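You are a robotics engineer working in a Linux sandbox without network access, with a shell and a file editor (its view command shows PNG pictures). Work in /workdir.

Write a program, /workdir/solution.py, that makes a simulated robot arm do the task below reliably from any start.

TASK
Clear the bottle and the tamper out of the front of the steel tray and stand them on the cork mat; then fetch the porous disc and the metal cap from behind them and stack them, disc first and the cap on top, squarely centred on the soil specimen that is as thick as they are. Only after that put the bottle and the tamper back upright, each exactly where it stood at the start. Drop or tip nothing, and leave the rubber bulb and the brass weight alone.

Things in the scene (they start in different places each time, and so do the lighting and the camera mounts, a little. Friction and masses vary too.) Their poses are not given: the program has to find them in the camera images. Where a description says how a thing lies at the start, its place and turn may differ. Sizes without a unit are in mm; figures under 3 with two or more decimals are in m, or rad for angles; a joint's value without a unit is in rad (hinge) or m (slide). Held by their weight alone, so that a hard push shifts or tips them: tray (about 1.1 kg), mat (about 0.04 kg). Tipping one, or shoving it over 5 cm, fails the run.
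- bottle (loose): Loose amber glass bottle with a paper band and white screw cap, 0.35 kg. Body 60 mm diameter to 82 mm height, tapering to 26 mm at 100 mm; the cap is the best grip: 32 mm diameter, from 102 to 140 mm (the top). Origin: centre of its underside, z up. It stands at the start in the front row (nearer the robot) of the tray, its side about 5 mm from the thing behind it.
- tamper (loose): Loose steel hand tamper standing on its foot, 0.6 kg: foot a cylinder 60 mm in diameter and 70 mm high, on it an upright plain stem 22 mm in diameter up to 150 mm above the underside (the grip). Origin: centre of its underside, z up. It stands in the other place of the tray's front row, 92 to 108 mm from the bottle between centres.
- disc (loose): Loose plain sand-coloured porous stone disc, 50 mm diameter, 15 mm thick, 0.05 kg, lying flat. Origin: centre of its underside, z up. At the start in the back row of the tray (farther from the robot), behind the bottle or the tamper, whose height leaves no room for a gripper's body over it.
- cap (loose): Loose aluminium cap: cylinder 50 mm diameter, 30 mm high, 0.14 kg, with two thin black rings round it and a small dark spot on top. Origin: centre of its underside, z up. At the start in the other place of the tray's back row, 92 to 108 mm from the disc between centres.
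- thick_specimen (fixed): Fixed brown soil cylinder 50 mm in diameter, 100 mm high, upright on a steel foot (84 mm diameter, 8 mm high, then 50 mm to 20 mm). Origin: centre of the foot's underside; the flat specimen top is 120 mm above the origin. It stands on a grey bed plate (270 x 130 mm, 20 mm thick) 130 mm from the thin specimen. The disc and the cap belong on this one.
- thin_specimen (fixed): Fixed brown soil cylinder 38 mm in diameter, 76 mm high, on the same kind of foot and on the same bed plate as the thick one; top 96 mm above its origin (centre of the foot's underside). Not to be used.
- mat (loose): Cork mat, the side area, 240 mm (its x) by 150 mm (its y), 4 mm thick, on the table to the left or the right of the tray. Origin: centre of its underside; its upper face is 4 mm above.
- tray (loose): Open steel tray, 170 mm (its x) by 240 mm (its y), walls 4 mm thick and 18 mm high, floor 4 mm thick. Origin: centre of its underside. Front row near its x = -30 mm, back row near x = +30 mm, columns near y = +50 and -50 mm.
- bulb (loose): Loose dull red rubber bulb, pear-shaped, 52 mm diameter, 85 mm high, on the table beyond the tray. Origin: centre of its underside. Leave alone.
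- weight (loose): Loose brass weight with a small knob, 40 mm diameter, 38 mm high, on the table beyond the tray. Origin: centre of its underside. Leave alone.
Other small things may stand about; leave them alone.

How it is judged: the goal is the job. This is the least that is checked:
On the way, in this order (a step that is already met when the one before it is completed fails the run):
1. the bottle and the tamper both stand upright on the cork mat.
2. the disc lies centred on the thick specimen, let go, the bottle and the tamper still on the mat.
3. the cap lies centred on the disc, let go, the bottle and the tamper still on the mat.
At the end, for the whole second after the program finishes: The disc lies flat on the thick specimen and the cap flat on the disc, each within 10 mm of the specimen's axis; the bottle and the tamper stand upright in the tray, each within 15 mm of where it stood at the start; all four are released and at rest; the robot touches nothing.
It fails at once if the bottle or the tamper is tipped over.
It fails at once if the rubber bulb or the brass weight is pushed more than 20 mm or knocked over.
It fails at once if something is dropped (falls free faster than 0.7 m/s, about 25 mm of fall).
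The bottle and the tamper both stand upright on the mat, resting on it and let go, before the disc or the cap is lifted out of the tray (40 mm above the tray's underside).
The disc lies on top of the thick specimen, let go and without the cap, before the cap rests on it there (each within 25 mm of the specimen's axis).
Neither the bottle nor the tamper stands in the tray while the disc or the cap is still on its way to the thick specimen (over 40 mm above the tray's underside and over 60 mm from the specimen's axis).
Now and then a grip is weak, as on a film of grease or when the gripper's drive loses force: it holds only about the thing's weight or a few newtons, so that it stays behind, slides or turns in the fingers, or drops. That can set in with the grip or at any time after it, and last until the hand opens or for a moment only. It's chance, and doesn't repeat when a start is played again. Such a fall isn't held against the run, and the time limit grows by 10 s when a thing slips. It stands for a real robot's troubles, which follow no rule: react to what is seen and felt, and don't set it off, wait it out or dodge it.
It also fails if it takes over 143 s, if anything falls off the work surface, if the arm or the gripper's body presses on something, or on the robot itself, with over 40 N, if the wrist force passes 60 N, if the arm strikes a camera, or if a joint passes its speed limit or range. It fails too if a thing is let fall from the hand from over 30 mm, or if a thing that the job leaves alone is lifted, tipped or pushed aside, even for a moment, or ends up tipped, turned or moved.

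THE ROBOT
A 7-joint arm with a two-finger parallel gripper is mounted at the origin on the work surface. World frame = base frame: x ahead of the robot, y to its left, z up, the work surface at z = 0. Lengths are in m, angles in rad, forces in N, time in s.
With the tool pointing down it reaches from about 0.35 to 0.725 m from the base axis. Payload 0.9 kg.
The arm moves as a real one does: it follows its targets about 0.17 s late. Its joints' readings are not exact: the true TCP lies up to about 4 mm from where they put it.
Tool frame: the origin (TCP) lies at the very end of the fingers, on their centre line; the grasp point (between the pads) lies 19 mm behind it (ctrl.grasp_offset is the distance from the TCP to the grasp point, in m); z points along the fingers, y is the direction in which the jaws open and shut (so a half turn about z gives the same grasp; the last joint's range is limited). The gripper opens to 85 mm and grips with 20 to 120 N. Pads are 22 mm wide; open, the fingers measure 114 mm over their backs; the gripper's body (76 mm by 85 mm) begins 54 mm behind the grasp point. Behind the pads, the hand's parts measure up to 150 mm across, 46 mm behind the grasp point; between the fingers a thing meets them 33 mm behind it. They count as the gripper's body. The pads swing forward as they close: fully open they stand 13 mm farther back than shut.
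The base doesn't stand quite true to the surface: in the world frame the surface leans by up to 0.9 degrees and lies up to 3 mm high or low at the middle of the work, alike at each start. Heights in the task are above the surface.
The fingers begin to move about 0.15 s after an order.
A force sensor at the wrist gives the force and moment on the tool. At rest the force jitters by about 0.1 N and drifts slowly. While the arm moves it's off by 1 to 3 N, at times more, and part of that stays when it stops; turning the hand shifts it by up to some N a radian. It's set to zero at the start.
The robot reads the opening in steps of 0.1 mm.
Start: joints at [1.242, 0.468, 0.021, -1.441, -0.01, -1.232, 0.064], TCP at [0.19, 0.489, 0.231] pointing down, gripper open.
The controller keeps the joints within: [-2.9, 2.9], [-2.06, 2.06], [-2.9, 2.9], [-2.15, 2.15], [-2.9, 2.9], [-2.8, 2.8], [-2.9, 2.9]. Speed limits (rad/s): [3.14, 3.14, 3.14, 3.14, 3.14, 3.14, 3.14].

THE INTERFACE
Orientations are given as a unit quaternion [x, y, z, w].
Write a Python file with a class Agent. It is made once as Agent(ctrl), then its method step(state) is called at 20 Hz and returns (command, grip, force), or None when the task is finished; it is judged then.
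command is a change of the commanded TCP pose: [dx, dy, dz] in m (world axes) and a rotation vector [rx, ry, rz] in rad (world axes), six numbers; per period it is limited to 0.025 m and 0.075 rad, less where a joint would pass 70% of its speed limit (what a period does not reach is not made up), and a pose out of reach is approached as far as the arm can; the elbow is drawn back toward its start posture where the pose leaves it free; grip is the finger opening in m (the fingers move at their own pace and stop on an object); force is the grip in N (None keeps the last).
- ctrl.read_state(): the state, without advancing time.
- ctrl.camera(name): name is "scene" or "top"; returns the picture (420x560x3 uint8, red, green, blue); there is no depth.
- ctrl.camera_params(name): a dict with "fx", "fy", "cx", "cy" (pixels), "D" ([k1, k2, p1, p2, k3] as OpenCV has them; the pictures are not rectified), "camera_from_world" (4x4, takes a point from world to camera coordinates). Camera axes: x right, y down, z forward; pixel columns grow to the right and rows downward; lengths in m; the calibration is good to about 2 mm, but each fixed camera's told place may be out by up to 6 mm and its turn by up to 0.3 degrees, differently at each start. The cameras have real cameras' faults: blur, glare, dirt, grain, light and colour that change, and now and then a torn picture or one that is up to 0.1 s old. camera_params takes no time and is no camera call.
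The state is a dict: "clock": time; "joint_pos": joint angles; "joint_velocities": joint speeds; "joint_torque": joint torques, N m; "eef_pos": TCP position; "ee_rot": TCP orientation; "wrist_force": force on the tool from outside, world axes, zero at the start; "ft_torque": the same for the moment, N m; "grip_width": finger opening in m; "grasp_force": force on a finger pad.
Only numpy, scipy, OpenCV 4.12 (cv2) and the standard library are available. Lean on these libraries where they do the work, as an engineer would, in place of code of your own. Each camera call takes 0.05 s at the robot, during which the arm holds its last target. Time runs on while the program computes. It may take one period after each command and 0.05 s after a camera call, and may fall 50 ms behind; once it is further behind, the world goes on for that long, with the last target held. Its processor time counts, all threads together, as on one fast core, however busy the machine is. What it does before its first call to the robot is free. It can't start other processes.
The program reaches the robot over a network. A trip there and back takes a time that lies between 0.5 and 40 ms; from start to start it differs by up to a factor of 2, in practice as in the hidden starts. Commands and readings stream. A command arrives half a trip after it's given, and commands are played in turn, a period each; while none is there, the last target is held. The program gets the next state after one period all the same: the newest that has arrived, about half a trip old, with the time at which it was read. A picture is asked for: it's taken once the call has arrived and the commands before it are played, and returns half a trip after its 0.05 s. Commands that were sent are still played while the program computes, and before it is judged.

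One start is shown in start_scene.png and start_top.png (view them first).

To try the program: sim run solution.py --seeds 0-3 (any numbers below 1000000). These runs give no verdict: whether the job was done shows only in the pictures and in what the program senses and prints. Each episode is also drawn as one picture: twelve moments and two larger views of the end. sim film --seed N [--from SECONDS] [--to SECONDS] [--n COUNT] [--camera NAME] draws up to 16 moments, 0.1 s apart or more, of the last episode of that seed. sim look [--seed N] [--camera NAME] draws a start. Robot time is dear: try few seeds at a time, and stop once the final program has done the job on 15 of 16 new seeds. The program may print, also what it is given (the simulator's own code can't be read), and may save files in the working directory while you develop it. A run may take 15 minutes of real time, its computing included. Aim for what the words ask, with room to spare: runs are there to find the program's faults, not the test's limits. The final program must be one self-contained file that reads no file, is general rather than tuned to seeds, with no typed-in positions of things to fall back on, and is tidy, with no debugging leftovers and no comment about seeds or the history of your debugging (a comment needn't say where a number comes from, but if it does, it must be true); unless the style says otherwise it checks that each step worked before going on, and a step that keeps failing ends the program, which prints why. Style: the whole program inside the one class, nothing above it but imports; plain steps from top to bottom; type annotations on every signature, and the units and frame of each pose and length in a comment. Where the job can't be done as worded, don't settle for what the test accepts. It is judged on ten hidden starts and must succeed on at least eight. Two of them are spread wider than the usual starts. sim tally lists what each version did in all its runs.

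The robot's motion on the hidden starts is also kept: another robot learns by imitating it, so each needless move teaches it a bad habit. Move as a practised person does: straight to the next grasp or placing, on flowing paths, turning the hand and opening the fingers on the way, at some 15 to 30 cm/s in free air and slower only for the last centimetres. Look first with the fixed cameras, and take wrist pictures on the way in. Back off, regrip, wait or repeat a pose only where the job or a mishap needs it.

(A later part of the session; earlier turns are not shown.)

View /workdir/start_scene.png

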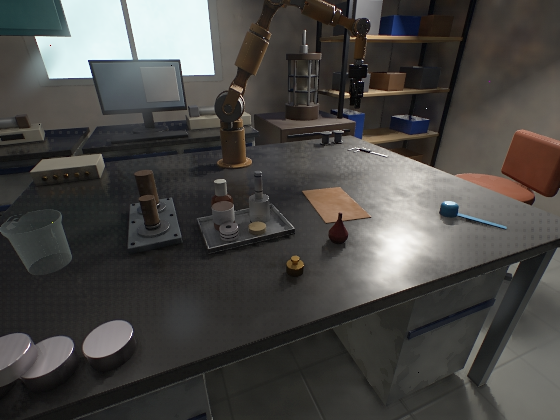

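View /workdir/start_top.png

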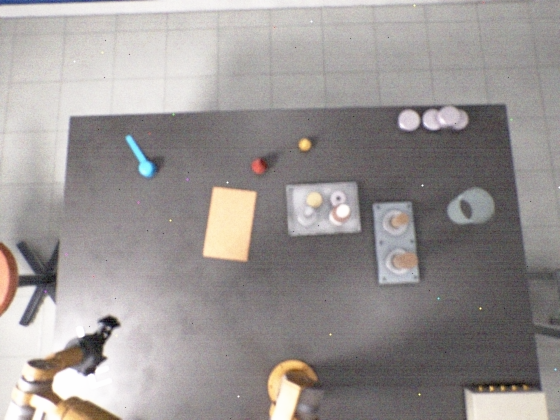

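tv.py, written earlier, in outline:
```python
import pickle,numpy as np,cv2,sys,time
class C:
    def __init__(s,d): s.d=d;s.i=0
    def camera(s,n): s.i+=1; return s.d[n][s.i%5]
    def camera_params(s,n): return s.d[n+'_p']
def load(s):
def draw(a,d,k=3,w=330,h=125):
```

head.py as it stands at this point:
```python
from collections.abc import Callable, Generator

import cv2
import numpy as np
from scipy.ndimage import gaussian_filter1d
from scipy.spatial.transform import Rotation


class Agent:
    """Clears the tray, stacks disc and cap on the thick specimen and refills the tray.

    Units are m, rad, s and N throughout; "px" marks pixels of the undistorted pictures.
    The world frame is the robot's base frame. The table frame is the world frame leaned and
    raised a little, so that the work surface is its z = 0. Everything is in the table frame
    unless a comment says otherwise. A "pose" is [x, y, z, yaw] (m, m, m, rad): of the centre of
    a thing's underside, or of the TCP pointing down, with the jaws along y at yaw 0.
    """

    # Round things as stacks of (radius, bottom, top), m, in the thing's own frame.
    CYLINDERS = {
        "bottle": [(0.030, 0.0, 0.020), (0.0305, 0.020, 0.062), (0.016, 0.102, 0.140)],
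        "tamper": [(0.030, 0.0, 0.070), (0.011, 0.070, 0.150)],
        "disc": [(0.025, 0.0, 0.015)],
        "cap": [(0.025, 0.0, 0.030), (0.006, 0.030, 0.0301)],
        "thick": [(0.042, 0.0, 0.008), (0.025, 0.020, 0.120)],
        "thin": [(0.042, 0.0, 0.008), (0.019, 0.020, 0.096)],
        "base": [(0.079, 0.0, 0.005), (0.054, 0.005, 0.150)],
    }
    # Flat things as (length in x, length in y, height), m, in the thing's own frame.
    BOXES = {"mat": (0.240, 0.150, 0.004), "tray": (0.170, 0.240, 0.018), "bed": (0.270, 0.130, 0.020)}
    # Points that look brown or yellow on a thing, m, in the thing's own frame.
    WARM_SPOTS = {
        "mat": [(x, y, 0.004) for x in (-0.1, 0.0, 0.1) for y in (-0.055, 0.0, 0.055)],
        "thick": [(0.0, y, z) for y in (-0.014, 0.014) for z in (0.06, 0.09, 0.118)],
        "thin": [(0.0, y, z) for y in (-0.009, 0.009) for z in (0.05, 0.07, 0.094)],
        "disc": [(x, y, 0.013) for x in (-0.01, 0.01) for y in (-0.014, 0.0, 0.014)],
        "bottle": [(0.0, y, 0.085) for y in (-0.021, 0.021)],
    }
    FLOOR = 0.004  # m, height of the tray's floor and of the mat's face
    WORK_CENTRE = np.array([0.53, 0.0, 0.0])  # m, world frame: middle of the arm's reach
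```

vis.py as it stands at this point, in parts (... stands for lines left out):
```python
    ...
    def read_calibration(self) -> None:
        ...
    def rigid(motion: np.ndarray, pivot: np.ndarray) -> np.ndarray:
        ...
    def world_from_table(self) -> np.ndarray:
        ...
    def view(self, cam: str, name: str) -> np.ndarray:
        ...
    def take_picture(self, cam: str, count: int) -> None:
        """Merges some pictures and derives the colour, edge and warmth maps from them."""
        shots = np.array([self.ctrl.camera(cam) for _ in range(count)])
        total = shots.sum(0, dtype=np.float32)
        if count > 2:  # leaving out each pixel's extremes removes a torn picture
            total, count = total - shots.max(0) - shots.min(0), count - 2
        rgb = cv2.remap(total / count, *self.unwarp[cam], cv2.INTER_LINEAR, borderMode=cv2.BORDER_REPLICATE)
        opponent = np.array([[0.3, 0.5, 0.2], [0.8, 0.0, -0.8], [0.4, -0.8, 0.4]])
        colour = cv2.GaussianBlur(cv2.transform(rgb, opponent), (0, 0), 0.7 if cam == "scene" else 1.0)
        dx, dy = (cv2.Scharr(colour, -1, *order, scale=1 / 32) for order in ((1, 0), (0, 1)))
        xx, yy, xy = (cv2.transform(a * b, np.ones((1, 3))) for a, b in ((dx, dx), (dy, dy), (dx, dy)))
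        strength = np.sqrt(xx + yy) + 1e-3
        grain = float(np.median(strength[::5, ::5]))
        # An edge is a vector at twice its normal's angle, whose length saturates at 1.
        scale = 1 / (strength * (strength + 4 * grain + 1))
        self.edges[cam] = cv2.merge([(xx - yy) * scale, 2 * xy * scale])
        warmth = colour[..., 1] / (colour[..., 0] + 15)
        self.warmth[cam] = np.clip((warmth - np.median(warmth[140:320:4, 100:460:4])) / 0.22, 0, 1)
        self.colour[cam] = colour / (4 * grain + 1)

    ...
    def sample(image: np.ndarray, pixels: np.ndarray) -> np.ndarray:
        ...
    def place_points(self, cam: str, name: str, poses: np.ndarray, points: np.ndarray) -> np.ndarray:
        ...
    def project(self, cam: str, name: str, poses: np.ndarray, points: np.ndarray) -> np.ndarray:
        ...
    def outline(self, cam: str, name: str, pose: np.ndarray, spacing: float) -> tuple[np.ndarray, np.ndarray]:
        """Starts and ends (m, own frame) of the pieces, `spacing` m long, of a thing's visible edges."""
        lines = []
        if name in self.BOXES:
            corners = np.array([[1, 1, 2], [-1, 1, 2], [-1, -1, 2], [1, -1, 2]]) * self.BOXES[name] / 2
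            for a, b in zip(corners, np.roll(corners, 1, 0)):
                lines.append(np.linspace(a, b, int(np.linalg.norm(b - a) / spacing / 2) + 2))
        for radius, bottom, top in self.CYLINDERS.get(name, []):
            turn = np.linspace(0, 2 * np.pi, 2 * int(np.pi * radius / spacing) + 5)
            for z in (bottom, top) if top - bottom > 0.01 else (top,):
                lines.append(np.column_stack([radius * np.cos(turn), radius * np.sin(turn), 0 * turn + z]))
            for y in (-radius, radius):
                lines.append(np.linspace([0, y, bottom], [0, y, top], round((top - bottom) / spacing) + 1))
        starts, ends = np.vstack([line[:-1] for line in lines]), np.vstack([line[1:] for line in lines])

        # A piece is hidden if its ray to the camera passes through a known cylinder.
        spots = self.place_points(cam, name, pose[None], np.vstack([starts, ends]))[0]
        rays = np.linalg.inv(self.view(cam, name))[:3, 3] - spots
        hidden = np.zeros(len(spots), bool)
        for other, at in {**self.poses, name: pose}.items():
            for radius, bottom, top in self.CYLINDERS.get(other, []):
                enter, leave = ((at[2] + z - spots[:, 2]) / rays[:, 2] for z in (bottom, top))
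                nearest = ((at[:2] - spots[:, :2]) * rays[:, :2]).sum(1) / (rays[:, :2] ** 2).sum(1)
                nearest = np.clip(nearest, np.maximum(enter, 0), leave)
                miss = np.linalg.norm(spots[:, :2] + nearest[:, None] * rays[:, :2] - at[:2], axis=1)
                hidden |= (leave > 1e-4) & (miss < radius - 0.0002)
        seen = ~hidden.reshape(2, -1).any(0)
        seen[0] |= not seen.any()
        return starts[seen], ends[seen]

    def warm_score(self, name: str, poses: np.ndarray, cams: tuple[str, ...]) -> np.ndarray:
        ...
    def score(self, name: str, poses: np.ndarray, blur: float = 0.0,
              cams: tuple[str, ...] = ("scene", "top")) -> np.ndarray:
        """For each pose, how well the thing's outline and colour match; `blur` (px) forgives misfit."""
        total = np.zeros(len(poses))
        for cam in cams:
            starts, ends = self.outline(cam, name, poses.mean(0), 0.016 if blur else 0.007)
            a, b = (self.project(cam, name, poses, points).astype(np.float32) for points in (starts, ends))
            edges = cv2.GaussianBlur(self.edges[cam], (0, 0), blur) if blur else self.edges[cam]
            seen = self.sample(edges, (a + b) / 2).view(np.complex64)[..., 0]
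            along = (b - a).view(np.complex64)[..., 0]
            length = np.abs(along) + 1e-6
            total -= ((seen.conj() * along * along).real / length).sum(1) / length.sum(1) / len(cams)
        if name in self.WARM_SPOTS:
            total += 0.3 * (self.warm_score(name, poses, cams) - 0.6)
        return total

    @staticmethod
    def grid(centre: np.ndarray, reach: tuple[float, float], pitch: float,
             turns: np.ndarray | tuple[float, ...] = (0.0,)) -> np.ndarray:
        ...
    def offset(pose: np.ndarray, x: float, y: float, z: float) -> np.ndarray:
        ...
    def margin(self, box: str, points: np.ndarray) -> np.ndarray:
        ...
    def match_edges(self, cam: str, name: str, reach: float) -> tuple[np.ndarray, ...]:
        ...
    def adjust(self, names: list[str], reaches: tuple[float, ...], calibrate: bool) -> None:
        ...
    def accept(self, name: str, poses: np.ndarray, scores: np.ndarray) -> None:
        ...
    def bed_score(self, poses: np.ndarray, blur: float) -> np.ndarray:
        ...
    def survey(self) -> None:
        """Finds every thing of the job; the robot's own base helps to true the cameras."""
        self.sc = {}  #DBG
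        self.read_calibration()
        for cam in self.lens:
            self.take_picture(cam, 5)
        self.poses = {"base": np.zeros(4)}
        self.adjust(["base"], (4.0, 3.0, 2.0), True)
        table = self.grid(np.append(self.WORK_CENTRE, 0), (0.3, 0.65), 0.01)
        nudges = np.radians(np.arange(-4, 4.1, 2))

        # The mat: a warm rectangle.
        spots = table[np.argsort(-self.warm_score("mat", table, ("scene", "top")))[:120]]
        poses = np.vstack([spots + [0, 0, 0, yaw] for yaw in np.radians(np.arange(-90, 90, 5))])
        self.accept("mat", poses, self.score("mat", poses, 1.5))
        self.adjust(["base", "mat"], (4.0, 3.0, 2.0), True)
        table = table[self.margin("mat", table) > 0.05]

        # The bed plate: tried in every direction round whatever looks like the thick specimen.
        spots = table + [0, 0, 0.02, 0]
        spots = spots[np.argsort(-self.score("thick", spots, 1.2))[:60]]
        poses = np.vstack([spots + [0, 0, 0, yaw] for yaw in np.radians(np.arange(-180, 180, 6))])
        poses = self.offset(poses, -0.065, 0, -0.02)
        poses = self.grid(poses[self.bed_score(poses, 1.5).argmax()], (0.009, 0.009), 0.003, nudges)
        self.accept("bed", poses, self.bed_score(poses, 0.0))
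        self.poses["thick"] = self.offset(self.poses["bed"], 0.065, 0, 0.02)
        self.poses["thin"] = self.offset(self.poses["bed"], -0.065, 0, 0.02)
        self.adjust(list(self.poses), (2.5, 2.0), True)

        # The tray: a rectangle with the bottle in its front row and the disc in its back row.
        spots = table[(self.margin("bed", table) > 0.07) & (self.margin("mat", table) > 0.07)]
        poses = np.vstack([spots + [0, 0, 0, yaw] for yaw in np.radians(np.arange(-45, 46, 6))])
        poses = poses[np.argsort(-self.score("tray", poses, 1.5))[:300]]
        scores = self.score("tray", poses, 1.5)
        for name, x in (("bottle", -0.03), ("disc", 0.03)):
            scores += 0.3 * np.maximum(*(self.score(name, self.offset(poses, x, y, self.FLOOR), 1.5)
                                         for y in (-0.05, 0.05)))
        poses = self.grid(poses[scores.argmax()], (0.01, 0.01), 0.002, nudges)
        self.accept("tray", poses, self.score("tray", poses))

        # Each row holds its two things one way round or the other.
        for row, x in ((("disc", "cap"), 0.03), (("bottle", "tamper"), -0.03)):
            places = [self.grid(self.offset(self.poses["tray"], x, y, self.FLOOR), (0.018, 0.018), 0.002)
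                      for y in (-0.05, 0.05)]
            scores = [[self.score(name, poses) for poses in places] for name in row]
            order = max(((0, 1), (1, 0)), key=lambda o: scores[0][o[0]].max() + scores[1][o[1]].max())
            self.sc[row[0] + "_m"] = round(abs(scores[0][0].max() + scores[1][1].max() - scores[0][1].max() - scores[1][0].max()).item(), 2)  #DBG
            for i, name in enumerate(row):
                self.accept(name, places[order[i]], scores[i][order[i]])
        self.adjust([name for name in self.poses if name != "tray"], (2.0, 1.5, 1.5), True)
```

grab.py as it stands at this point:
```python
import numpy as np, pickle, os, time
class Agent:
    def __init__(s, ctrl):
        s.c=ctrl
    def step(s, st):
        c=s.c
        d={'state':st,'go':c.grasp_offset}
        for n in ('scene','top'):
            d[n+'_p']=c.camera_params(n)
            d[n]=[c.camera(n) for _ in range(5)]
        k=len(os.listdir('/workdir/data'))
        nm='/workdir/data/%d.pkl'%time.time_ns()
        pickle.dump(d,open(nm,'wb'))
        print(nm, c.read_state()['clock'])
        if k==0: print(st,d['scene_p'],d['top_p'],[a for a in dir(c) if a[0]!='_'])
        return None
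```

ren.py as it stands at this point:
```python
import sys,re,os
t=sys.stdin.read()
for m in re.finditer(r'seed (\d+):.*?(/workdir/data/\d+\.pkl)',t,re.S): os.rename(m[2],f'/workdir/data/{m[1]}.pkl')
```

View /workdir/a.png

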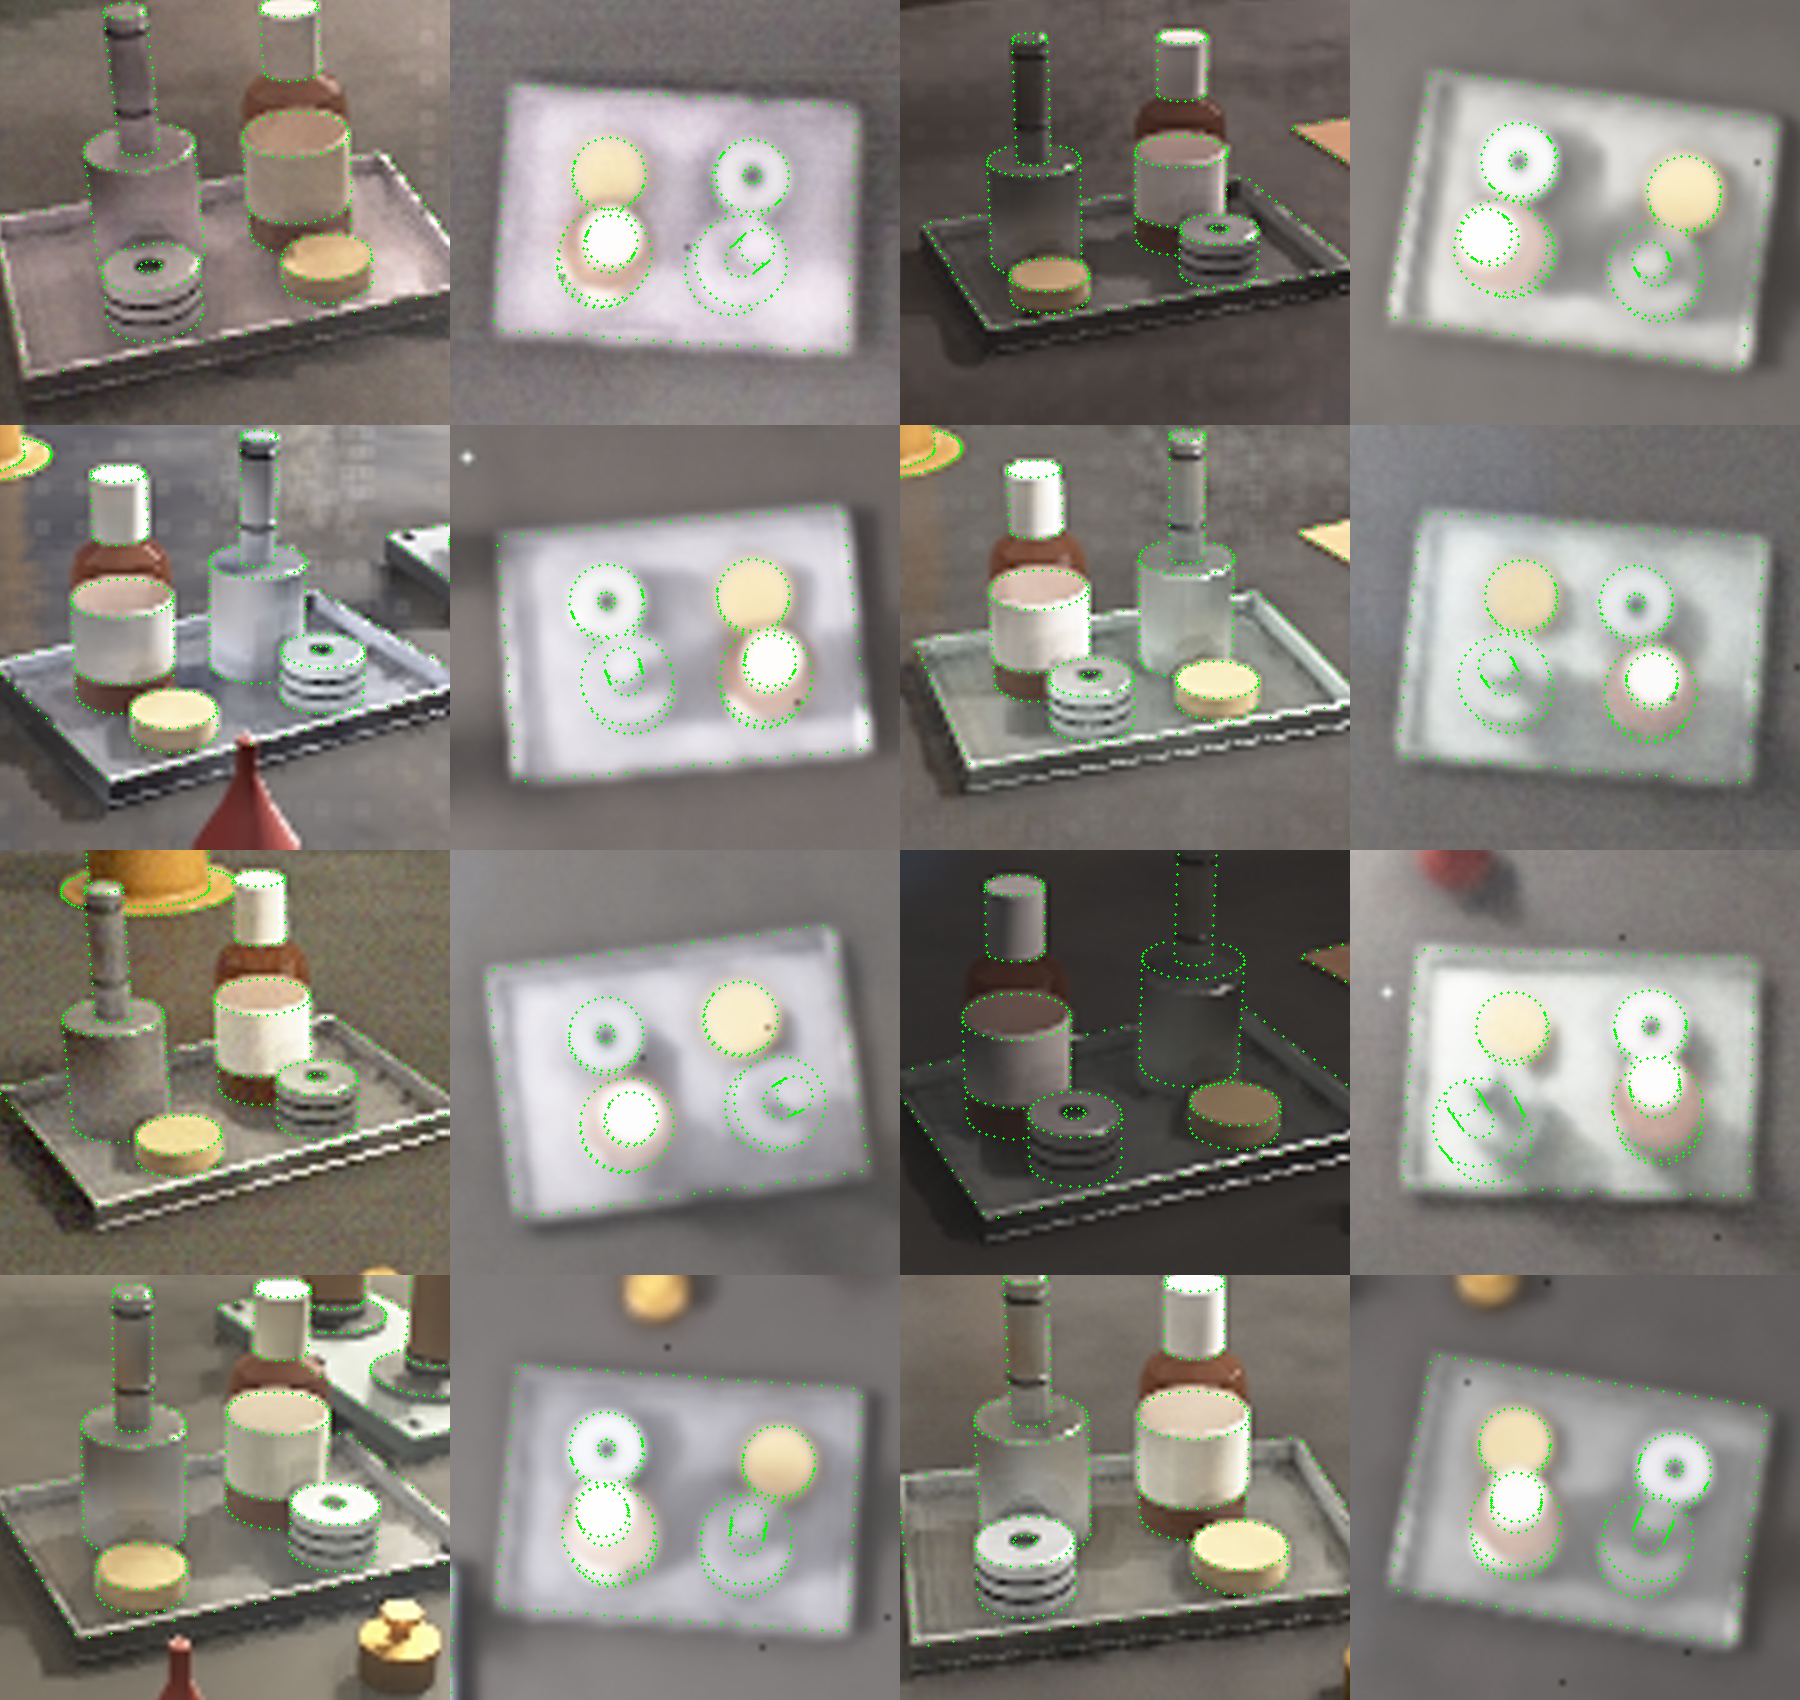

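```bash
cd /workdir; cat > t3.py <<'E'
from tv import *
A=[load(s) for s in range(20)]
# mean appearance of things on a plane facing the scene camera (1 px = .25 mm)
out=[]
for n,W,H in(('tamper',.04,.17),('bottle',.04,.17),('cap',.04,.17),('thick',.05,.17),('base',.09,.17)):
    ys,zs=np.meshgrid(np.arange(-W,W,.00025),np.arange(H,-.03,-.00025))
    P=np.stack([0*ys,ys,zs],-1).reshape(-1,3);acc=0
    for a,d in A:
        im=np.mean(d['scene'],0).astype(np.float32)
        acc=acc+a.sample(im,a.project('scene',n,a.poses[n],P).reshape(*ys.shape,2))/20
    out.append(acc)
cv2.imwrite('a.png',np.hstack(out)[...,::-1]*1.2)
def ev(n,c,cams=('scene','top')):
    Agent.CYLINDERS[n]=c
    return np.mean([a.score(n,a.grid(a.poses[n],(.006,.004),.001),0,(cam,)).max() for a,d in A for cam in cams])
from scipy.optimize import minimize
f=lambda p:[(p[0],0,p[1]),(p[2],p[1],p[3])]
def opt(n,f,x0):
    x0=np.array(x0,float);r=minimize(lambda p:-ev(n,f(p/1e3)),x0,method='Nelder-Mead',options=dict(maxfev=120,initial_simplex=np.vstack([x0,x0+3*np.eye(len(x0))])));print(n,ev(n,f(x0/1e3)),r.x,r.fun)
opt('base',f,[79,5,54,150])
opt('bottle',lambda p:[(.03,0,p[0]),(.0305,p[0],p[1]),(.016,.102,.14)],[20,62])
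E
OMP_NUM_THREADS=1 python3 t3.py
```

View /workdir/a.png

```text
base 0.44042108580470085 [ 80.6   7.3  50.2 154.6] -0.4699126824736595
bottle 0.5515556482132524 [20.1 64.8] -0.5593287970405072
[ WARN:0@15.128] global loadsave.cpp:1063 imwrite_ Unsupported depth image for selected encoder is fallbacked to CV_8U.
```

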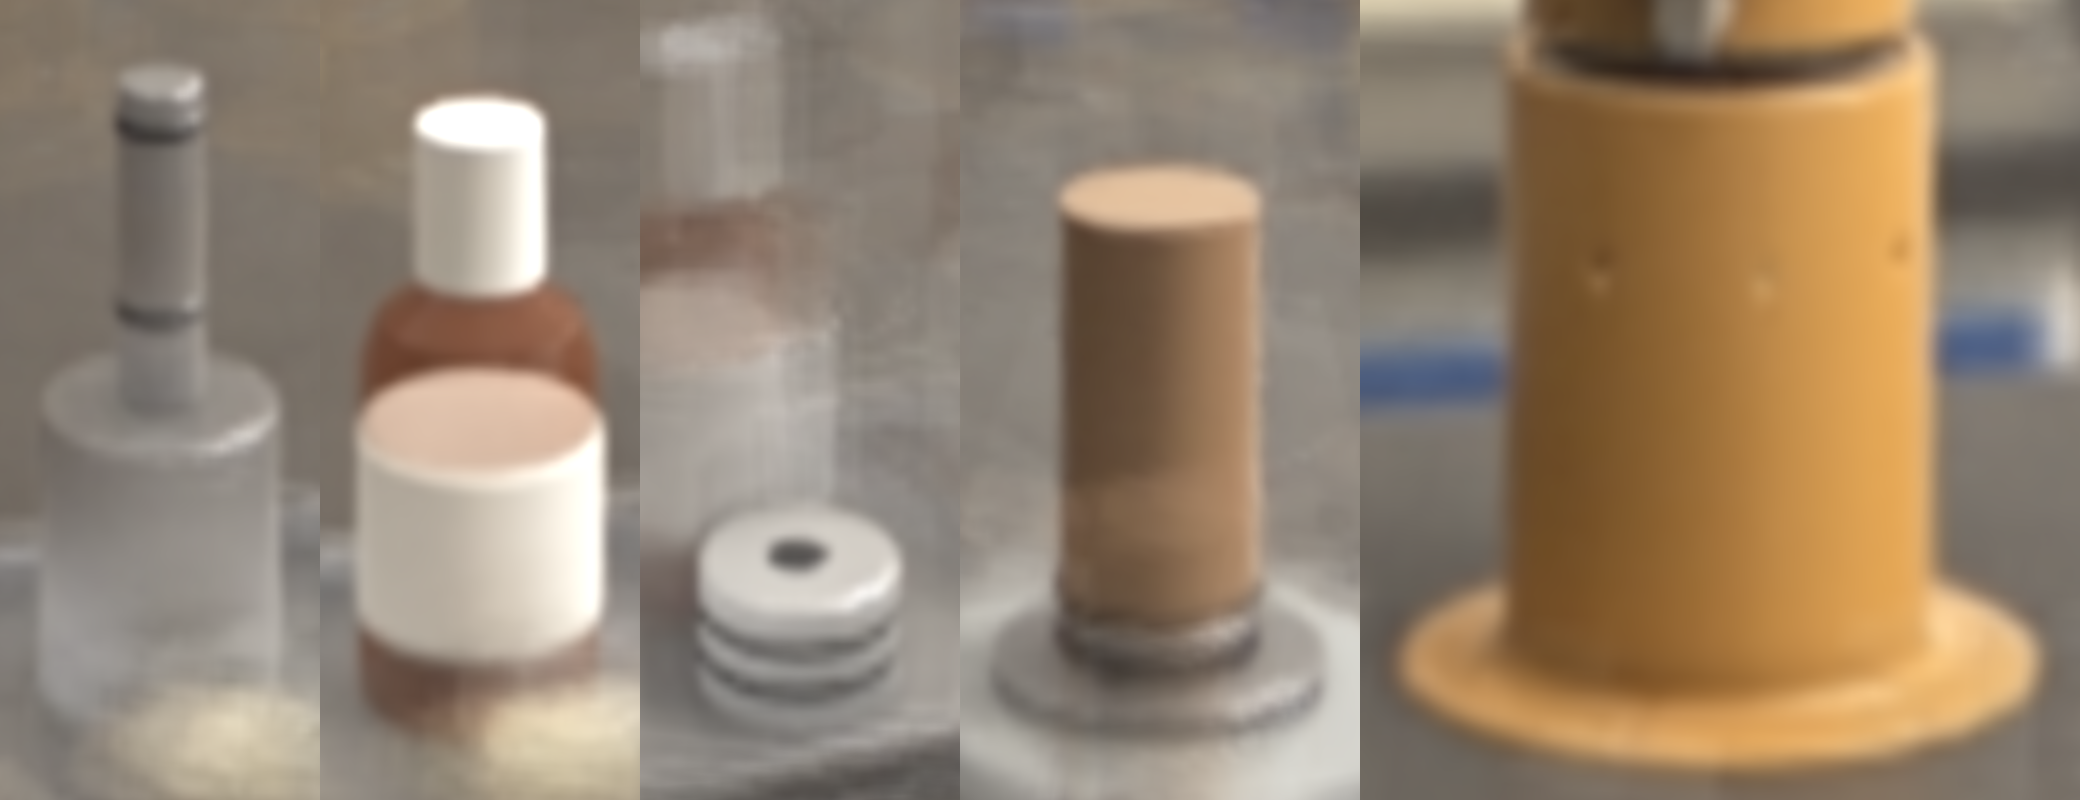

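```bash
cd /workdir; python3 - <<'E'
import re
h=open('head.py').read()
a=h.index('    CYLINDERS = {');b=h.index('    # Flat things')
h=h[:a]+'''    CYLINDERS = {
        "bottle": [(0.030, 0.0, 0.082), (0.016, 0.102, 0.140)],
        "tamper": [(0.030, 0.0, 0.070), (0.011, 0.070, 0.150)],
        "disc": [(0.025, 0.0, 0.015)],
        "cap": [(0.025, 0.0, 0.030)],
        "thick": [(0.042, 0.0, 0.008), (0.025, 0.020, 0.120)],
        "thin": [(0.042, 0.0, 0.008), (0.019, 0.020, 0.096)],
        "base": [(0.0525, 0.004, 0.150)],
    }
    # The circles that show as edges on them: (radius, height), m, in the thing's own frame.
    CIRCLES = {
        "bottle": [(0.030, 0.0), (0.0305, 0.020), (0.0305, 0.065), (0.016, 0.102), (0.016, 0.140)],
        "tamper": [(0.030, 0.070)] + [(0.011, z) for z in (0.092, 0.098, 0.138, 0.144, 0.150)],
        "disc": [(0.025, 0.0), (0.025, 0.015)],
        "cap": [(0.025, 0.030), (0.007, 0.030)],
        "thick": [(0.042, 0.004), (0.025, 0.120)],
        "thin": [(0.042, 0.004), (0.019, 0.096)],
        "base": [(0.080, 0.003)],
    }
'''.replace("(0.042, 0.004)","(0.042, 0.008)")+h[b:]
h+='''    GRIP_HEIGHT = {"bottle": 0.108, "tamper": 0.108, "disc": 0.004, "cap": 0.007}  # m, TCP over the underside
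    GRIP_FORCE = {"bottle": 60.0, "tamper": 80.0, "disc": 35.0, "cap": 40.0}  # N
    PERIOD = 0.05  # s
    CRUISE, APPROACH, CREEP = 0.28, 0.09, 0.02  # m/s: in free air, near things, feeling for a support
    ACCELERATION = 0.8  # m/s^2
'''
open('head.py','w').write(h)
v=open('vis.py').read()
a=v.index('        for radius, bottom, top in self.CYLINDERS.get(name, []):');b=v.index('            for y in (-radius')
v=v[:a]+'''        for radius, z in self.CIRCLES.get(name, []):
            turn = np.linspace(0, 2 * np.pi, 4 * int(np.pi * radius / spacing / 2) + 5)
            lines.append(np.column_stack([radius * np.cos(turn), radius * np.sin(turn), np.full_like(turn, z)]))
        for radius, bottom, top in self.CYLINDERS.get(name, []):
'''+v[b:]
v=v.replace("4 * grain + 1","4 * grain + 0.5").replace("(0.018, 0.018), 0.002)","(0.012, 0.028), 0.002)").replace('"tamper"), -0.03)','"tamper"), -0.031)')
open('vis.py','w').write(v)
E
OMP_NUM_THREADS=1 python3 tv.py $(seq 0 19) | grep -v '^   '
cat > t4.py <<'E'
from tv import *
A=[load(s)[0] for s in range(20)]
for k in('scene','top','table'):
    c=np.array([a.correction[k] for a in A])*1e3;print(k,c.mean(0),c.std(0))
E
python3 t4.py
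```

```text
0 0.6s [0.71, 0.64, 0.59, 0.67, 0.74, 0.6, 0.39, 0.55, 0.29] tab [-0.7  1.1  9. ] [-32.6  45.1] [-27.3 -56.1] [ 28.4 -48.3] [30.5 50.8] [65.8  1.2] [-63.9   0.5]
1 0.5s [0.72, 0.54, 0.64, 0.41, 0.37, 0.39, 0.44, 0.55, 0.13] tab [-1.2  4.2 11.3] [-32.1  52.6] [-37.2 -42.5] [27.5 53.1] [ 29.1 -48.8] [62.9 -0.3] [-66.1  -0.3]
2 0.5s [0.78, 0.58, 0.61, 0.67, 0.67, 0.59, 0.48, 0.6, 0.19] tab [-0.9  3.3  5.2] [-33.5 -51.5] [-29.7  48.6] [ 28.4 -48. ] [27.8 45.7] [65.5  0.4] [-64.5   0.3]
3 0.5s [0.8, 0.6, 0.66, 0.64, 0.67, 0.66, 0.43, 0.56, 0.35] tab [-1.1 -1.9  5.9] [-32.8  43.8] [-29.5 -49.3] [25.7 44.3] [ 30.1 -48. ] [64.1 -1. ] [-66.4  -0.6]
4 0.6s [0.76, 0.63, 0.63, 0.64, 0.72, 0.62, 0.44, 0.61, 0.21] tab [-1.4 -0.2  7.8] [-34.5 -50. ] [-29.3  51.4] [28.7 46.2] [ 29.6 -51.1] [65.   0.7] [-64.7   0.3]
5 0.5s [0.74, 0.49, 0.59, 0.44, 0.52, 0.57, 0.37, 0.49, 0.14] tab [-1.3 -2.7  9. ] [-33.   49.9] [-27.6 -50.3] [30.3 44. ] [ 29.6 -52.3] [64.9  1.3] [-65.4   1. ]
6 0.5s [0.71, 0.43, 0.64, 0.65, 0.61, 0.53, 0.42, 0.51, 0.29] tab [-1.4 -1.9  5.2] [-34.7  51.2] [-33.6 -37.6] [26.6 49.5] [ 28.3 -46.6] [65.1 -0.7] [-65.4  -0.5]
7 0.6s [0.77, 0.6, 0.6, 0.67, 0.78, 0.63, 0.47, 0.56, 0.26] tab [-2.2 -0.7  8.8] [-30.3  46.3] [-29.2 -55.6] [ 26.2 -64.5] [29.4 48.4] [66.1  0.2] [-64.2   0.6]
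8 0.5s [0.81, 0.59, 0.69, 0.59, 0.68, 0.56, 0.45, 0.57, 0.28] tab [-1.2 -4.5  8.6] [-33.4 -53.7] [-27.8  37.3] [ 26.6 -52. ] [29.4 48.3] [65.2  0. ] [-64.5  -0.2]
9 0.6s [0.59, 0.36, 0.64, 0.43, 0.29, 0.37, 0.4, 0.41, 0.17] tab [-0.3 -0.   4.1] [-29.2 -47.4] [-38.3  52. ] [31.  45.2] [ 30.4 -49.4] [64.8 -1.3] [-64.5  -1.2]
10 0.6s [0.77, 0.63, 0.67, 0.59, 0.76, 0.57, 0.5, 0.6, 0.25] tab [-0.5  1.   6.8] [-31.3 -49.9] [-26.3  46.3] [ 29. -51.] [30.  49.4] [65.4  0.7] [-64.1   0.7]
11 0.7s [0.71, 0.42, 0.66, 0.42, 0.43, 0.33, 0.49, 0.49, 0.23] tab [-1.8 -3.5  9.1] [-31.9  53.3] [-28.7 -51.4] [30.4 47. ] [ 29.5 -46.7] [64.4 -0.5] [-64.8  -0.1]
12 0.5s [0.83, 0.64, 0.72, 0.64, 0.6, 0.66, 0.45, 0.58, 0.22] tab [-0.9 -0.5  8.6] [-31.   51.9] [-30.1 -52.5] [28.2 48.5] [ 29.7 -52.4] [66.1  0.2] [-63.8   0.3]
13 0.5s [0.71, 0.6, 0.65, 0.61, 0.64, 0.5, 0.43, 0.58, 0.14] tab [-0.1 -2.9  6.5] [-31.8 -49.4] [-28.7  45.8] [29.8 45.1] [ 27.6 -34.9] [65.8  2.1] [-63.9   1.6]
14 0.5s [0.76, 0.51, 0.59, 0.55, 0.64, 0.47, 0.3, 0.5, 0.25] tab [-0.2  0.8  7.7] [-31.7  38.6] [-32.2 -61. ] [ 28.5 -48.9] [27.1 45. ] [65.   1.4] [-64.7   1. ]
15 0.7s [0.87, 0.65, 0.71, 0.7, 0.71, 0.4, 0.4, 0.57, 0.25] tab [-1.7 -0.   8.8] [-31.9  46.5] [-30.  -50.1] [ 26.7 -53.6] [26.2 50.9] [65.2 -0.4] [-64.2  -0.6]
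16 0.5s [0.76, 0.51, 0.63, 0.69, 0.62, 0.53, 0.4, 0.56, 0.1] tab [-2.2  0.9  9.3] [-33.1 -57.3] [-32.3  52.9] [28.9 49.4] [ 28.5 -49.1] [67.1  0.2] [-63.8   0.8]
17 0.6s [0.81, 0.53, 0.64, 0.83, 0.8, 0.71, 0.49, 0.57, 0.33] tab [-1.4 -1.3  7.4] [-31.2  43.5] [-34.4 -46.7] [ 30.8 -66.5] [28.7 52. ] [64.8  1.9] [-65.3   1. ]
18 0.6s [0.69, 0.41, 0.61, 0.49, 0.51, 0.38, 0.33, 0.52, 0.16] tab [-1.7  0.   7.9] [-34.8 -44.9] [-32.5  48.1] [ 26.8 -47.4] [29.5 50.1] [65.  -1.9] [-65.3  -0.6]
19 0.5s [0.82, 0.57, 0.67, 0.65, 0.62, 0.75, 0.4, 0.63, 0.33] tab [-2.  -1.9  8.1] [-30.7  41.3] [-32.1 -47.5] [32.  51.7] [ 28.4 -60.7] [63.8  0.6] [-66.5   1.1]
scene [ 1.3  0.3 -1.3  2.5 -0.   1.1] [1.6 2.  1.2 1.7 1.2 0.7]
top [-1.1 -0.5 -3.   0.4 -0.9  0.9] [1.6 1.7 1.3 1.6 1.6 1.1]
table [ 0.   0.  -1.2 -0.5  7.8  0. ] [0.  0.  0.6 2.1 1.7 0. ]
```

```bash
cd /workdir; python3 - <<'E'
h=open('head.py').read()
h=h.replace('[(0.030, 0.070)] + [(0.011, z) for z in (0.092, 0.098, 0.138, 0.144, 0.150)]','[(0.030, 0.070), (0.011, 0.150)]')
open('head.py','w').write(h)
v=open('vis.py').read()
v=v.replace('''        return total

''','''        if name == "tamper":  # steel on steel shows poorly, but the stem has two dark rings
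            spots = np.array([(0.0105, y, z + dz) for dz in (0, -0.006, 0.006)
                              for z in (0.095, 0.141) for y in (-0.006, 0, 0.006)])  # m, own frame
            grey = self.sample(self.colour["scene"], self.project("scene", name, poses, spots))[..., 0]
            ring, below, above = np.split(grey, 3, axis=1)
            total += 0.2 * np.tanh((np.minimum(below, above) - ring) / 3).mean(1)
        return total

''',1)
a=v.index('        # Each row holds')
v=v[:a]+'''        # Each row holds its two things one way round or the other.
        for row, x in ((("disc", "cap"), 0.029), (("bottle", "tamper"), -0.031)):
            local = self.grid(np.zeros(4), (0.012, 0.03), 0.0015)
            places = [self.offset(self.poses["tray"] + 0 * local, x + local[:, 0], y + local[:, 1], self.FLOOR)
                      for y in (-0.05, 0.05)]
            off_row = 0.05 * (local[:, 0] / 0.01) ** 2
            scores = [[self.score(name, poses) - off_row for poses in places] for name in row]
            order = max(((0, 1), (1, 0)), key=lambda o: scores[0][o[0]].max() + scores[1][o[1]].max())
            self.sc[row[0] + "_m"] = round(abs(scores[0][0].max() + scores[1][1].max() - scores[0][1].max() - scores[1][0].max()).item(), 2)  #DBG
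            for i, name in enumerate(row):
                self.accept(name, places[order[i]], scores[i][order[i]])
        self.adjust([name for name in self.poses if name not in ("tray", "tamper")], (2.0, 1.5, 1.5), True)
        poses = self.grid(self.poses["tamper"], (0.003, 0.003), 0.0005)
        self.accept("tamper", poses, self.score("tamper", poses))
'''
open('vis.py','w').write(v)
E
OMP_NUM_THREADS=1 python3 tv.py $(seq 0 19) | grep -v '^   '
cat > mot.py <<'E'
    def __init__(self, ctrl):
        self.ctrl = ctrl
        self.job = self.run()
        self.log = []; self.pics=[]; self.tag=''

    def step(self, state):
        self.state = state
        try:
            out = next(self.job, None)
        except RuntimeError as e:
            print(e); out = None
        self.log.append((self.tag, state, self.target.copy(), self.tcp(), self.opening))
        if out is None:
            import pickle, time
            nm='/workdir/data/%d.pkl'%time.time_ns(); print(nm)
            pickle.dump(dict(log=self.log,pics=self.pics),open(nm,'wb'))
        return out

    def tcp(self):
        return (np.linalg.inv(self.world_from_table()) @ np.append(self.state["eef_pos"], 1))[:3]

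    def command(self, pose):
        frame = self.world_from_table()
        position = frame[:3, :3] @ pose[:3] + frame[:3, 3]
        rotation = Rotation.from_matrix(frame[:3, :3]) * Rotation.from_euler("xz", [np.pi, pose[3]])
        change = np.append(position - self.sent[0], (rotation * self.sent[1].inv()).as_rotvec())
        self.sent, self.target = (position, rotation), pose.copy()
        return change, self.opening, self.force

    def skyline(self, points, radius, skip):
        height = np.zeros(len(points))
        for name, pose in self.poses.items():
            if name in self.BOXES:
                height = np.maximum(height, self.BOXES[name][2] * (self.margin(name, points) < radius))
            elif name != skip:
                distance = np.linalg.norm(points[:, :2] - pose[:2], axis=1)
                for r, _, top in self.CYLINDERS[name]:
                    height = np.maximum(height, (pose[2] + top) * (distance < r + radius))
        return height

    def arc(self, goal, held):
        start = self.target
        radius, hang = (0.042, self.GRIP_HEIGHT[held] + 0.008) if held else (0.06, 0.012)
        u = np.linspace(0, 1, 121)
        path = start + (u * u * (3 - 2 * u))[:, None] * (goal - start)
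        least = self.skyline(path, radius, held) + hang
        z0, z1 = max(start[2], least[0]), max(goal[2] + 0.025, least[-1])
        for crown in np.arange(max(z0, z1) + 0.02, 0.5, 0.005):
            path[:, 2] = crown + (z0 - crown) * (1 - u) ** 3 + (z1 - crown) * u ** 3
            if (path[:, 2] > least - 1e-6).all():
                break
        return np.vstack([np.linspace(start, path[0], 30), path, np.linspace(path[-1], goal, 30)])

    def timed(self, path, end_speed):
        steps = np.linalg.norm(np.diff(path, axis=0) * [1, 1, 1, 0.22], axis=1)
        path, steps = path[np.append(True, steps > 1e-7)], steps[steps > 1e-7]
        along = np.append(0, np.cumsum(steps))
        heading = np.gradient(path[:, :3], along, axis=0)
        bend = np.linalg.norm(np.gradient(heading, along, axis=0), axis=1)
        speed = np.clip(np.sqrt(self.ACCELERATION / (bend + 1e-6)), 0.07, self.CRUISE)
        speed = np.minimum(speed, 0.04 + 3 * (along[-1] - along))
        speed[0], speed[-1] = 0, end_speed
        gain = 2 * self.ACCELERATION * abs(along[:, None] - along)
        speed = np.sqrt((speed ** 2 + gain).min(1))
        times = np.append(0, np.cumsum(2 * steps / (speed[1:] + speed[:-1])))
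        ticks = np.linspace(0, times[-1], int(times[-1] / self.PERIOD) + 2)[1:]
        return np.column_stack([np.interp(ticks, times, column) for column in path.T])

    def hold(self, n):
        for _ in range(n):
            yield self.command(self.target)

    def look(self, name, pose):
        self.take_picture("scene", 1)
        poses = self.grid(pose, (0.012, 0.012), 0.001)
        sc = self.score(name, poses, 0, ("scene",))
        print('  look', name, self.tag, np.round((poses[sc.argmax()] - pose)[:2] * 1e3, 1), round(sc.max(), 2))

    def transfer(self, name, goal):
        width = 2 * self.CYLINDERS[name][-1][0]
        grasp = self.poses[name] + [0, 0, self.GRIP_HEIGHT[name], 0]
        grasp[3] = self.poses["tray"][3]
        self.tag = name + ' reach'
        plan = self.timed(self.arc(grasp, None), 0)
        for i, pose in enumerate(plan):
            if i > len(plan) / 3: self.opening = width + 0.022
            yield self.command(pose)
        yield from self.hold(2)
        self.tag = name + ' close'
        self.opening, self.force = 0.0, self.GRIP_FORCE[name]
        yield from self.hold(16)
        place = goal + [0, 0, self.GRIP_HEIGHT[name] + 0.006, 0]
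        place[3] = grasp[3]
        self.tag = name + ' carry'
        f = []
        for pose in self.timed(self.arc(place, name), self.CREEP):
            yield self.command(pose)
            f.append(self.state["wrist_force"][2])
        self.tag = name + ' feel'
        base = np.median(f[-6:])
        for _ in range(25):
            if self.state["wrist_force"][2] - base > 3: break
            yield self.command(self.target - [0, 0, self.CREEP * self.PERIOD, 0])
        print(name, 'touch', round((self.tcp()[2] - place[2] + 0.006) * 1e3, 1), self.state['grip_width'])
        self.target[2] = self.tcp()[2]
        self.tag = name + ' open'
        self.opening = width + 0.022
        yield from self.hold(12)
        self.poses[name] = goal.copy()
        self.look(name, goal)

    def run(self):
        self.survey()
        rotation = Rotation.from_quat(self.state["ee_rot"])
        self.sent = (self.state["eef_pos"], rotation)
        x = rotation.apply([1, 0, 0])
        self.target = np.append(self.tcp(), np.arctan2(x[1], x[0]))
        self.opening, self.force = 0.085, 40.0
        near, far = sorted(("bottle", "tamper"), key=lambda n: self.margin("mat", self.poses[n]))
        homes = {n: self.poses[n].copy() for n in (near, far)}
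        yield from self.transfer(near, self.offset(self.poses["mat"], 0.04, 0, self.FLOOR))
        yield from self.transfer(far, self.offset(self.poses["mat"], -0.06, 0, self.FLOOR))
        yield from self.transfer("disc", self.poses["thick"] + [0, 0, 0.12, 0])
        yield from self.transfer("cap", self.poses["thick"] + [0, 0, 0.135, 0])
        for n in (far, near):
            yield from self.transfer(n, homes[n])
        for pose in self.timed(np.linspace(self.target, self.target + [0, 0, 0.07, 0], 30), 0):
            yield self.command(pose)

E
(cat head.py; echo; cat mot.py vis.py) > p1.py
cat > ren.py <<'E'
import sys,re,os
t=sys.stdin.read();print(t)
os.makedirs('logs',exist_ok=True)
for blk in re.split(r'(?m)^(?=seed \d+:)',t):
    m=re.search(r'seed (\d+):.*?(/workdir/data/\d+\.pkl)',blk,re.S)
    if m: os.rename(m[2],f'/workdir/logs/{m[1]}.pkl')
E
sim run p1.py --seeds 3-4 | python3 ren.py
```

```text
0 0.7s [0.71, 0.64, 0.59, 0.67, 0.74, 0.6, 0.61, 0.55, 0.4] tab [-0.6  1.2  8.5] [-31.8  45.2] [-29.1 -55.4] [ 28.7 -48.3] [30.5 50.8] [65.8  1.2] [-64.    0.5]
1 0.6s [0.72, 0.54, 0.64, 0.46, 0.37, 0.4, 0.66, 0.56, 0.3] tab [-1.2  4.3 12. ] [-31.9  52.5] [-30.5 -47.1] [27.6 53.1] [ 29.4 -48.8] [62.8 -0.2] [-66.2  -0.3]
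2 0.5s [0.78, 0.58, 0.61, 0.68, 0.67, 0.59, 0.72, 0.6, 0.33] tab [-0.8  3.6  5.3] [-32.5 -51.8] [-31.2  49.5] [ 28.6 -47.9] [27.9 45.8] [65.5  0.4] [-64.5   0.3]
3 0.5s [0.8, 0.6, 0.66, 0.65, 0.67, 0.65, 0.71, 0.56, 0.49] tab [-1.  -1.7  5.6] [-32.5  43.7] [-29.5 -49. ] [25.7 44.3] [ 30.2 -47.9] [64.2 -1. ] [-66.4  -0.6]
4 0.7s [0.76, 0.63, 0.63, 0.67, 0.72, 0.63, 0.75, 0.61, 0.41] tab [-1.3 -0.   7.4] [-34.1 -50. ] [-30.1  50.4] [28.7 46.1] [ 29.6 -51.1] [64.9  0.7] [-64.8   0.3]
5 0.5s [0.74, 0.49, 0.59, 0.45, 0.52, 0.58, 0.51, 0.49, 0.22] tab [-1.3 -2.6  9.2] [-33.1  50. ] [-33.9 -50.8] [30.1 44.2] [ 29.3 -52.3] [64.8  1.3] [-65.4   1. ]
6 0.5s [0.71, 0.43, 0.64, 0.67, 0.61, 0.53, 0.67, 0.5, 0.44] tab [-1.3 -2.   4.8] [-33.6  50.4] [-34.  -37.5] [26.8 49.4] [ 28.3 -46.6] [65.1 -0.7] [-65.5  -0.5]
7 0.6s [0.77, 0.6, 0.6, 0.67, 0.77, 0.63, 0.79, 0.56, 0.42] tab [-2.1 -0.4  8.3] [-29.9  46. ] [-30.5 -55.9] [ 26.3 -64.4] [29.3 48.4] [66.   0.3] [-64.2   0.7]
8 0.6s [0.81, 0.59, 0.69, 0.59, 0.68, 0.56, 0.78, 0.56, 0.46] tab [-1.2 -4.6  8.4] [-33.5 -53.6] [-28.4  37.1] [ 26.6 -52. ] [29.4 48.3] [65.2  0.1] [-64.5  -0.2]
9 0.5s [0.59, 0.36, 0.64, 0.54, 0.3, 0.38, 0.62, 0.42, 0.31] tab [-0.4  0.1  4.1] [-29.2 -47.3] [-29.1  47.8] [30.9 45.2] [ 30.3 -49.4] [64.7 -1.3] [-64.6  -1.2]
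10 0.6s [0.77, 0.63, 0.67, 0.6, 0.76, 0.57, 0.75, 0.6, 0.37] tab [-0.5  0.8  6.1] [-32.4 -49.8] [-28.6  47.4] [ 29.1 -50.9] [30.1 49.3] [65.4  0.7] [-64.1   0.7]
11 0.5s [0.71, 0.42, 0.66, 0.44, 0.43, 0.34, 0.78, 0.49, 0.41] tab [-1.7 -3.6  9.3] [-30.7  53. ] [-29.4 -51.7] [30.4 47. ] [ 29.8 -46.8] [64.4 -0.4] [-64.9  -0. ]
12 0.7s [0.83, 0.64, 0.72, 0.64, 0.59, 0.65, 0.73, 0.58, 0.45] tab [-0.8 -0.5  8.1] [-31.   51.8] [-32.1 -52.4] [28.  48.5] [ 29.6 -52.4] [66.   0.2] [-63.9   0.3]
13 0.6s [0.71, 0.6, 0.65, 0.62, 0.64, 0.5, 0.75, 0.58, 0.33] tab [-0.1 -3.   6.1] [-31.5 -49.4] [-29.5  45.5] [29.9 45. ] [ 27.7 -35. ] [65.7  2. ] [-64.    1.7]
14 0.6s [0.76, 0.51, 0.59, 0.57, 0.64, 0.48, 0.55, 0.5, 0.39] tab [-0.2  0.7  7.2] [-31.6  38.4] [-33.9 -60. ] [ 28.5 -48.9] [27. 45.] [65.   1.4] [-64.7   1. ]
15 0.5s [0.87, 0.65, 0.71, 0.73, 0.72, 0.4, 0.76, 0.57, 0.47] tab [-1.6 -0.   8.3] [-32.   46.6] [-31.6 -49.6] [ 26.8 -53.5] [26.3 50.8] [65.2 -0.5] [-64.2  -0.6]
16 0.6s [0.76, 0.51, 0.63, 0.72, 0.62, 0.53, 0.65, 0.56, 0.23] tab [-2.2  1.   8.8] [-33.1 -57.3] [-33.5  51.4] [28.8 49.3] [ 28.5 -49.1] [67.   0.3] [-63.9   0.8]
17 0.5s [0.81, 0.53, 0.64, 0.85, 0.81, 0.71, 0.81, 0.58, 0.55] tab [-1.2 -1.4  6.8] [-31.2  43.4] [-32.5 -47.5] [ 30.9 -66.6] [28.7 51.9] [64.7  2. ] [-65.3   1.1]
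18 0.5s [0.69, 0.41, 0.61, 0.49, 0.52, 0.38, 0.61, 0.51, 0.29] tab [-1.7 -0.1  8.4] [-34.8 -45. ] [-28.2  45.4] [ 27.  -47.3] [29.6 50.1] [64.9 -2. ] [-65.4  -0.7]
19 0.6s [0.82, 0.57, 0.67, 0.66, 0.61, 0.75, 0.62, 0.63, 0.48] tab [-2.  -1.8  7.8] [-30.1  41.1] [-30.9 -47.5] [32.1 51.7] [ 28.5 -60.7] [63.8  0.6] [-66.5   1.1]
seed 3: ran (44.91 s, 0.53 s of it while the program computed)
  peaks (forces smoothed over 0.04 s; joint_speed as a share of its limit): {'wrist_N': 22.69, 'joint_speed': 0.21}
  printed:
    bottle touch -0.7 0.030328
      look bottle bottle open [0. 0.] 0.68
    tamper touch 1.0 0.020264
      look tamper tamper open [ 8. -5.] 0.55
    disc touch 1.2 0.048144
      look disc disc open [-6. -1.] 0.66
    cap touch 1.2 0.048416
      look cap cap open [-3. -3.] 0.52
    tamper touch 1.0 0.020264
      look tamper tamper open [ 4. -3.] 0.47
    bottle touch 1.8 0.030192
      look bottle bottle open [-1. -1.] 0.71
    /workdir/data/1799216098963028550.pkl
seed 4: ran (44.33 s, 0.68 s of it while the program computed)
  peaks (forces smoothed over 0.04 s; joint_speed as a share of its limit): {'wrist_N': 16.24, 'joint_speed': 0.2}
  printed:
    tamper touch -1.2 0.020264
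      look tamper tamper open [ 3. -3.] 0.57
    bottle touch 0.6 0.030192
      look bottle bottle open [2. 0.] 0.62
    disc touch 2.8 0.048144
      look disc disc open [-6. -3.] 0.64
    cap touch 2.6 0.048416
      look cap cap open [ 4. -3.] 0.39
    bottle touch 1.5 0.030192
      look bottle bottle open [ 1. -2.] 0.71
    tamper touch 1.9 0.020264
      look tamper tamper open [ 4. -4.] 0.49
    /workdir/data/1799216098240029524.pkl
seed 3 drawn, picture: /workdir/pics/film_22_3.png
seed 4 drawn, picture: /workdir/pics/film_22_4.png
2 run
```

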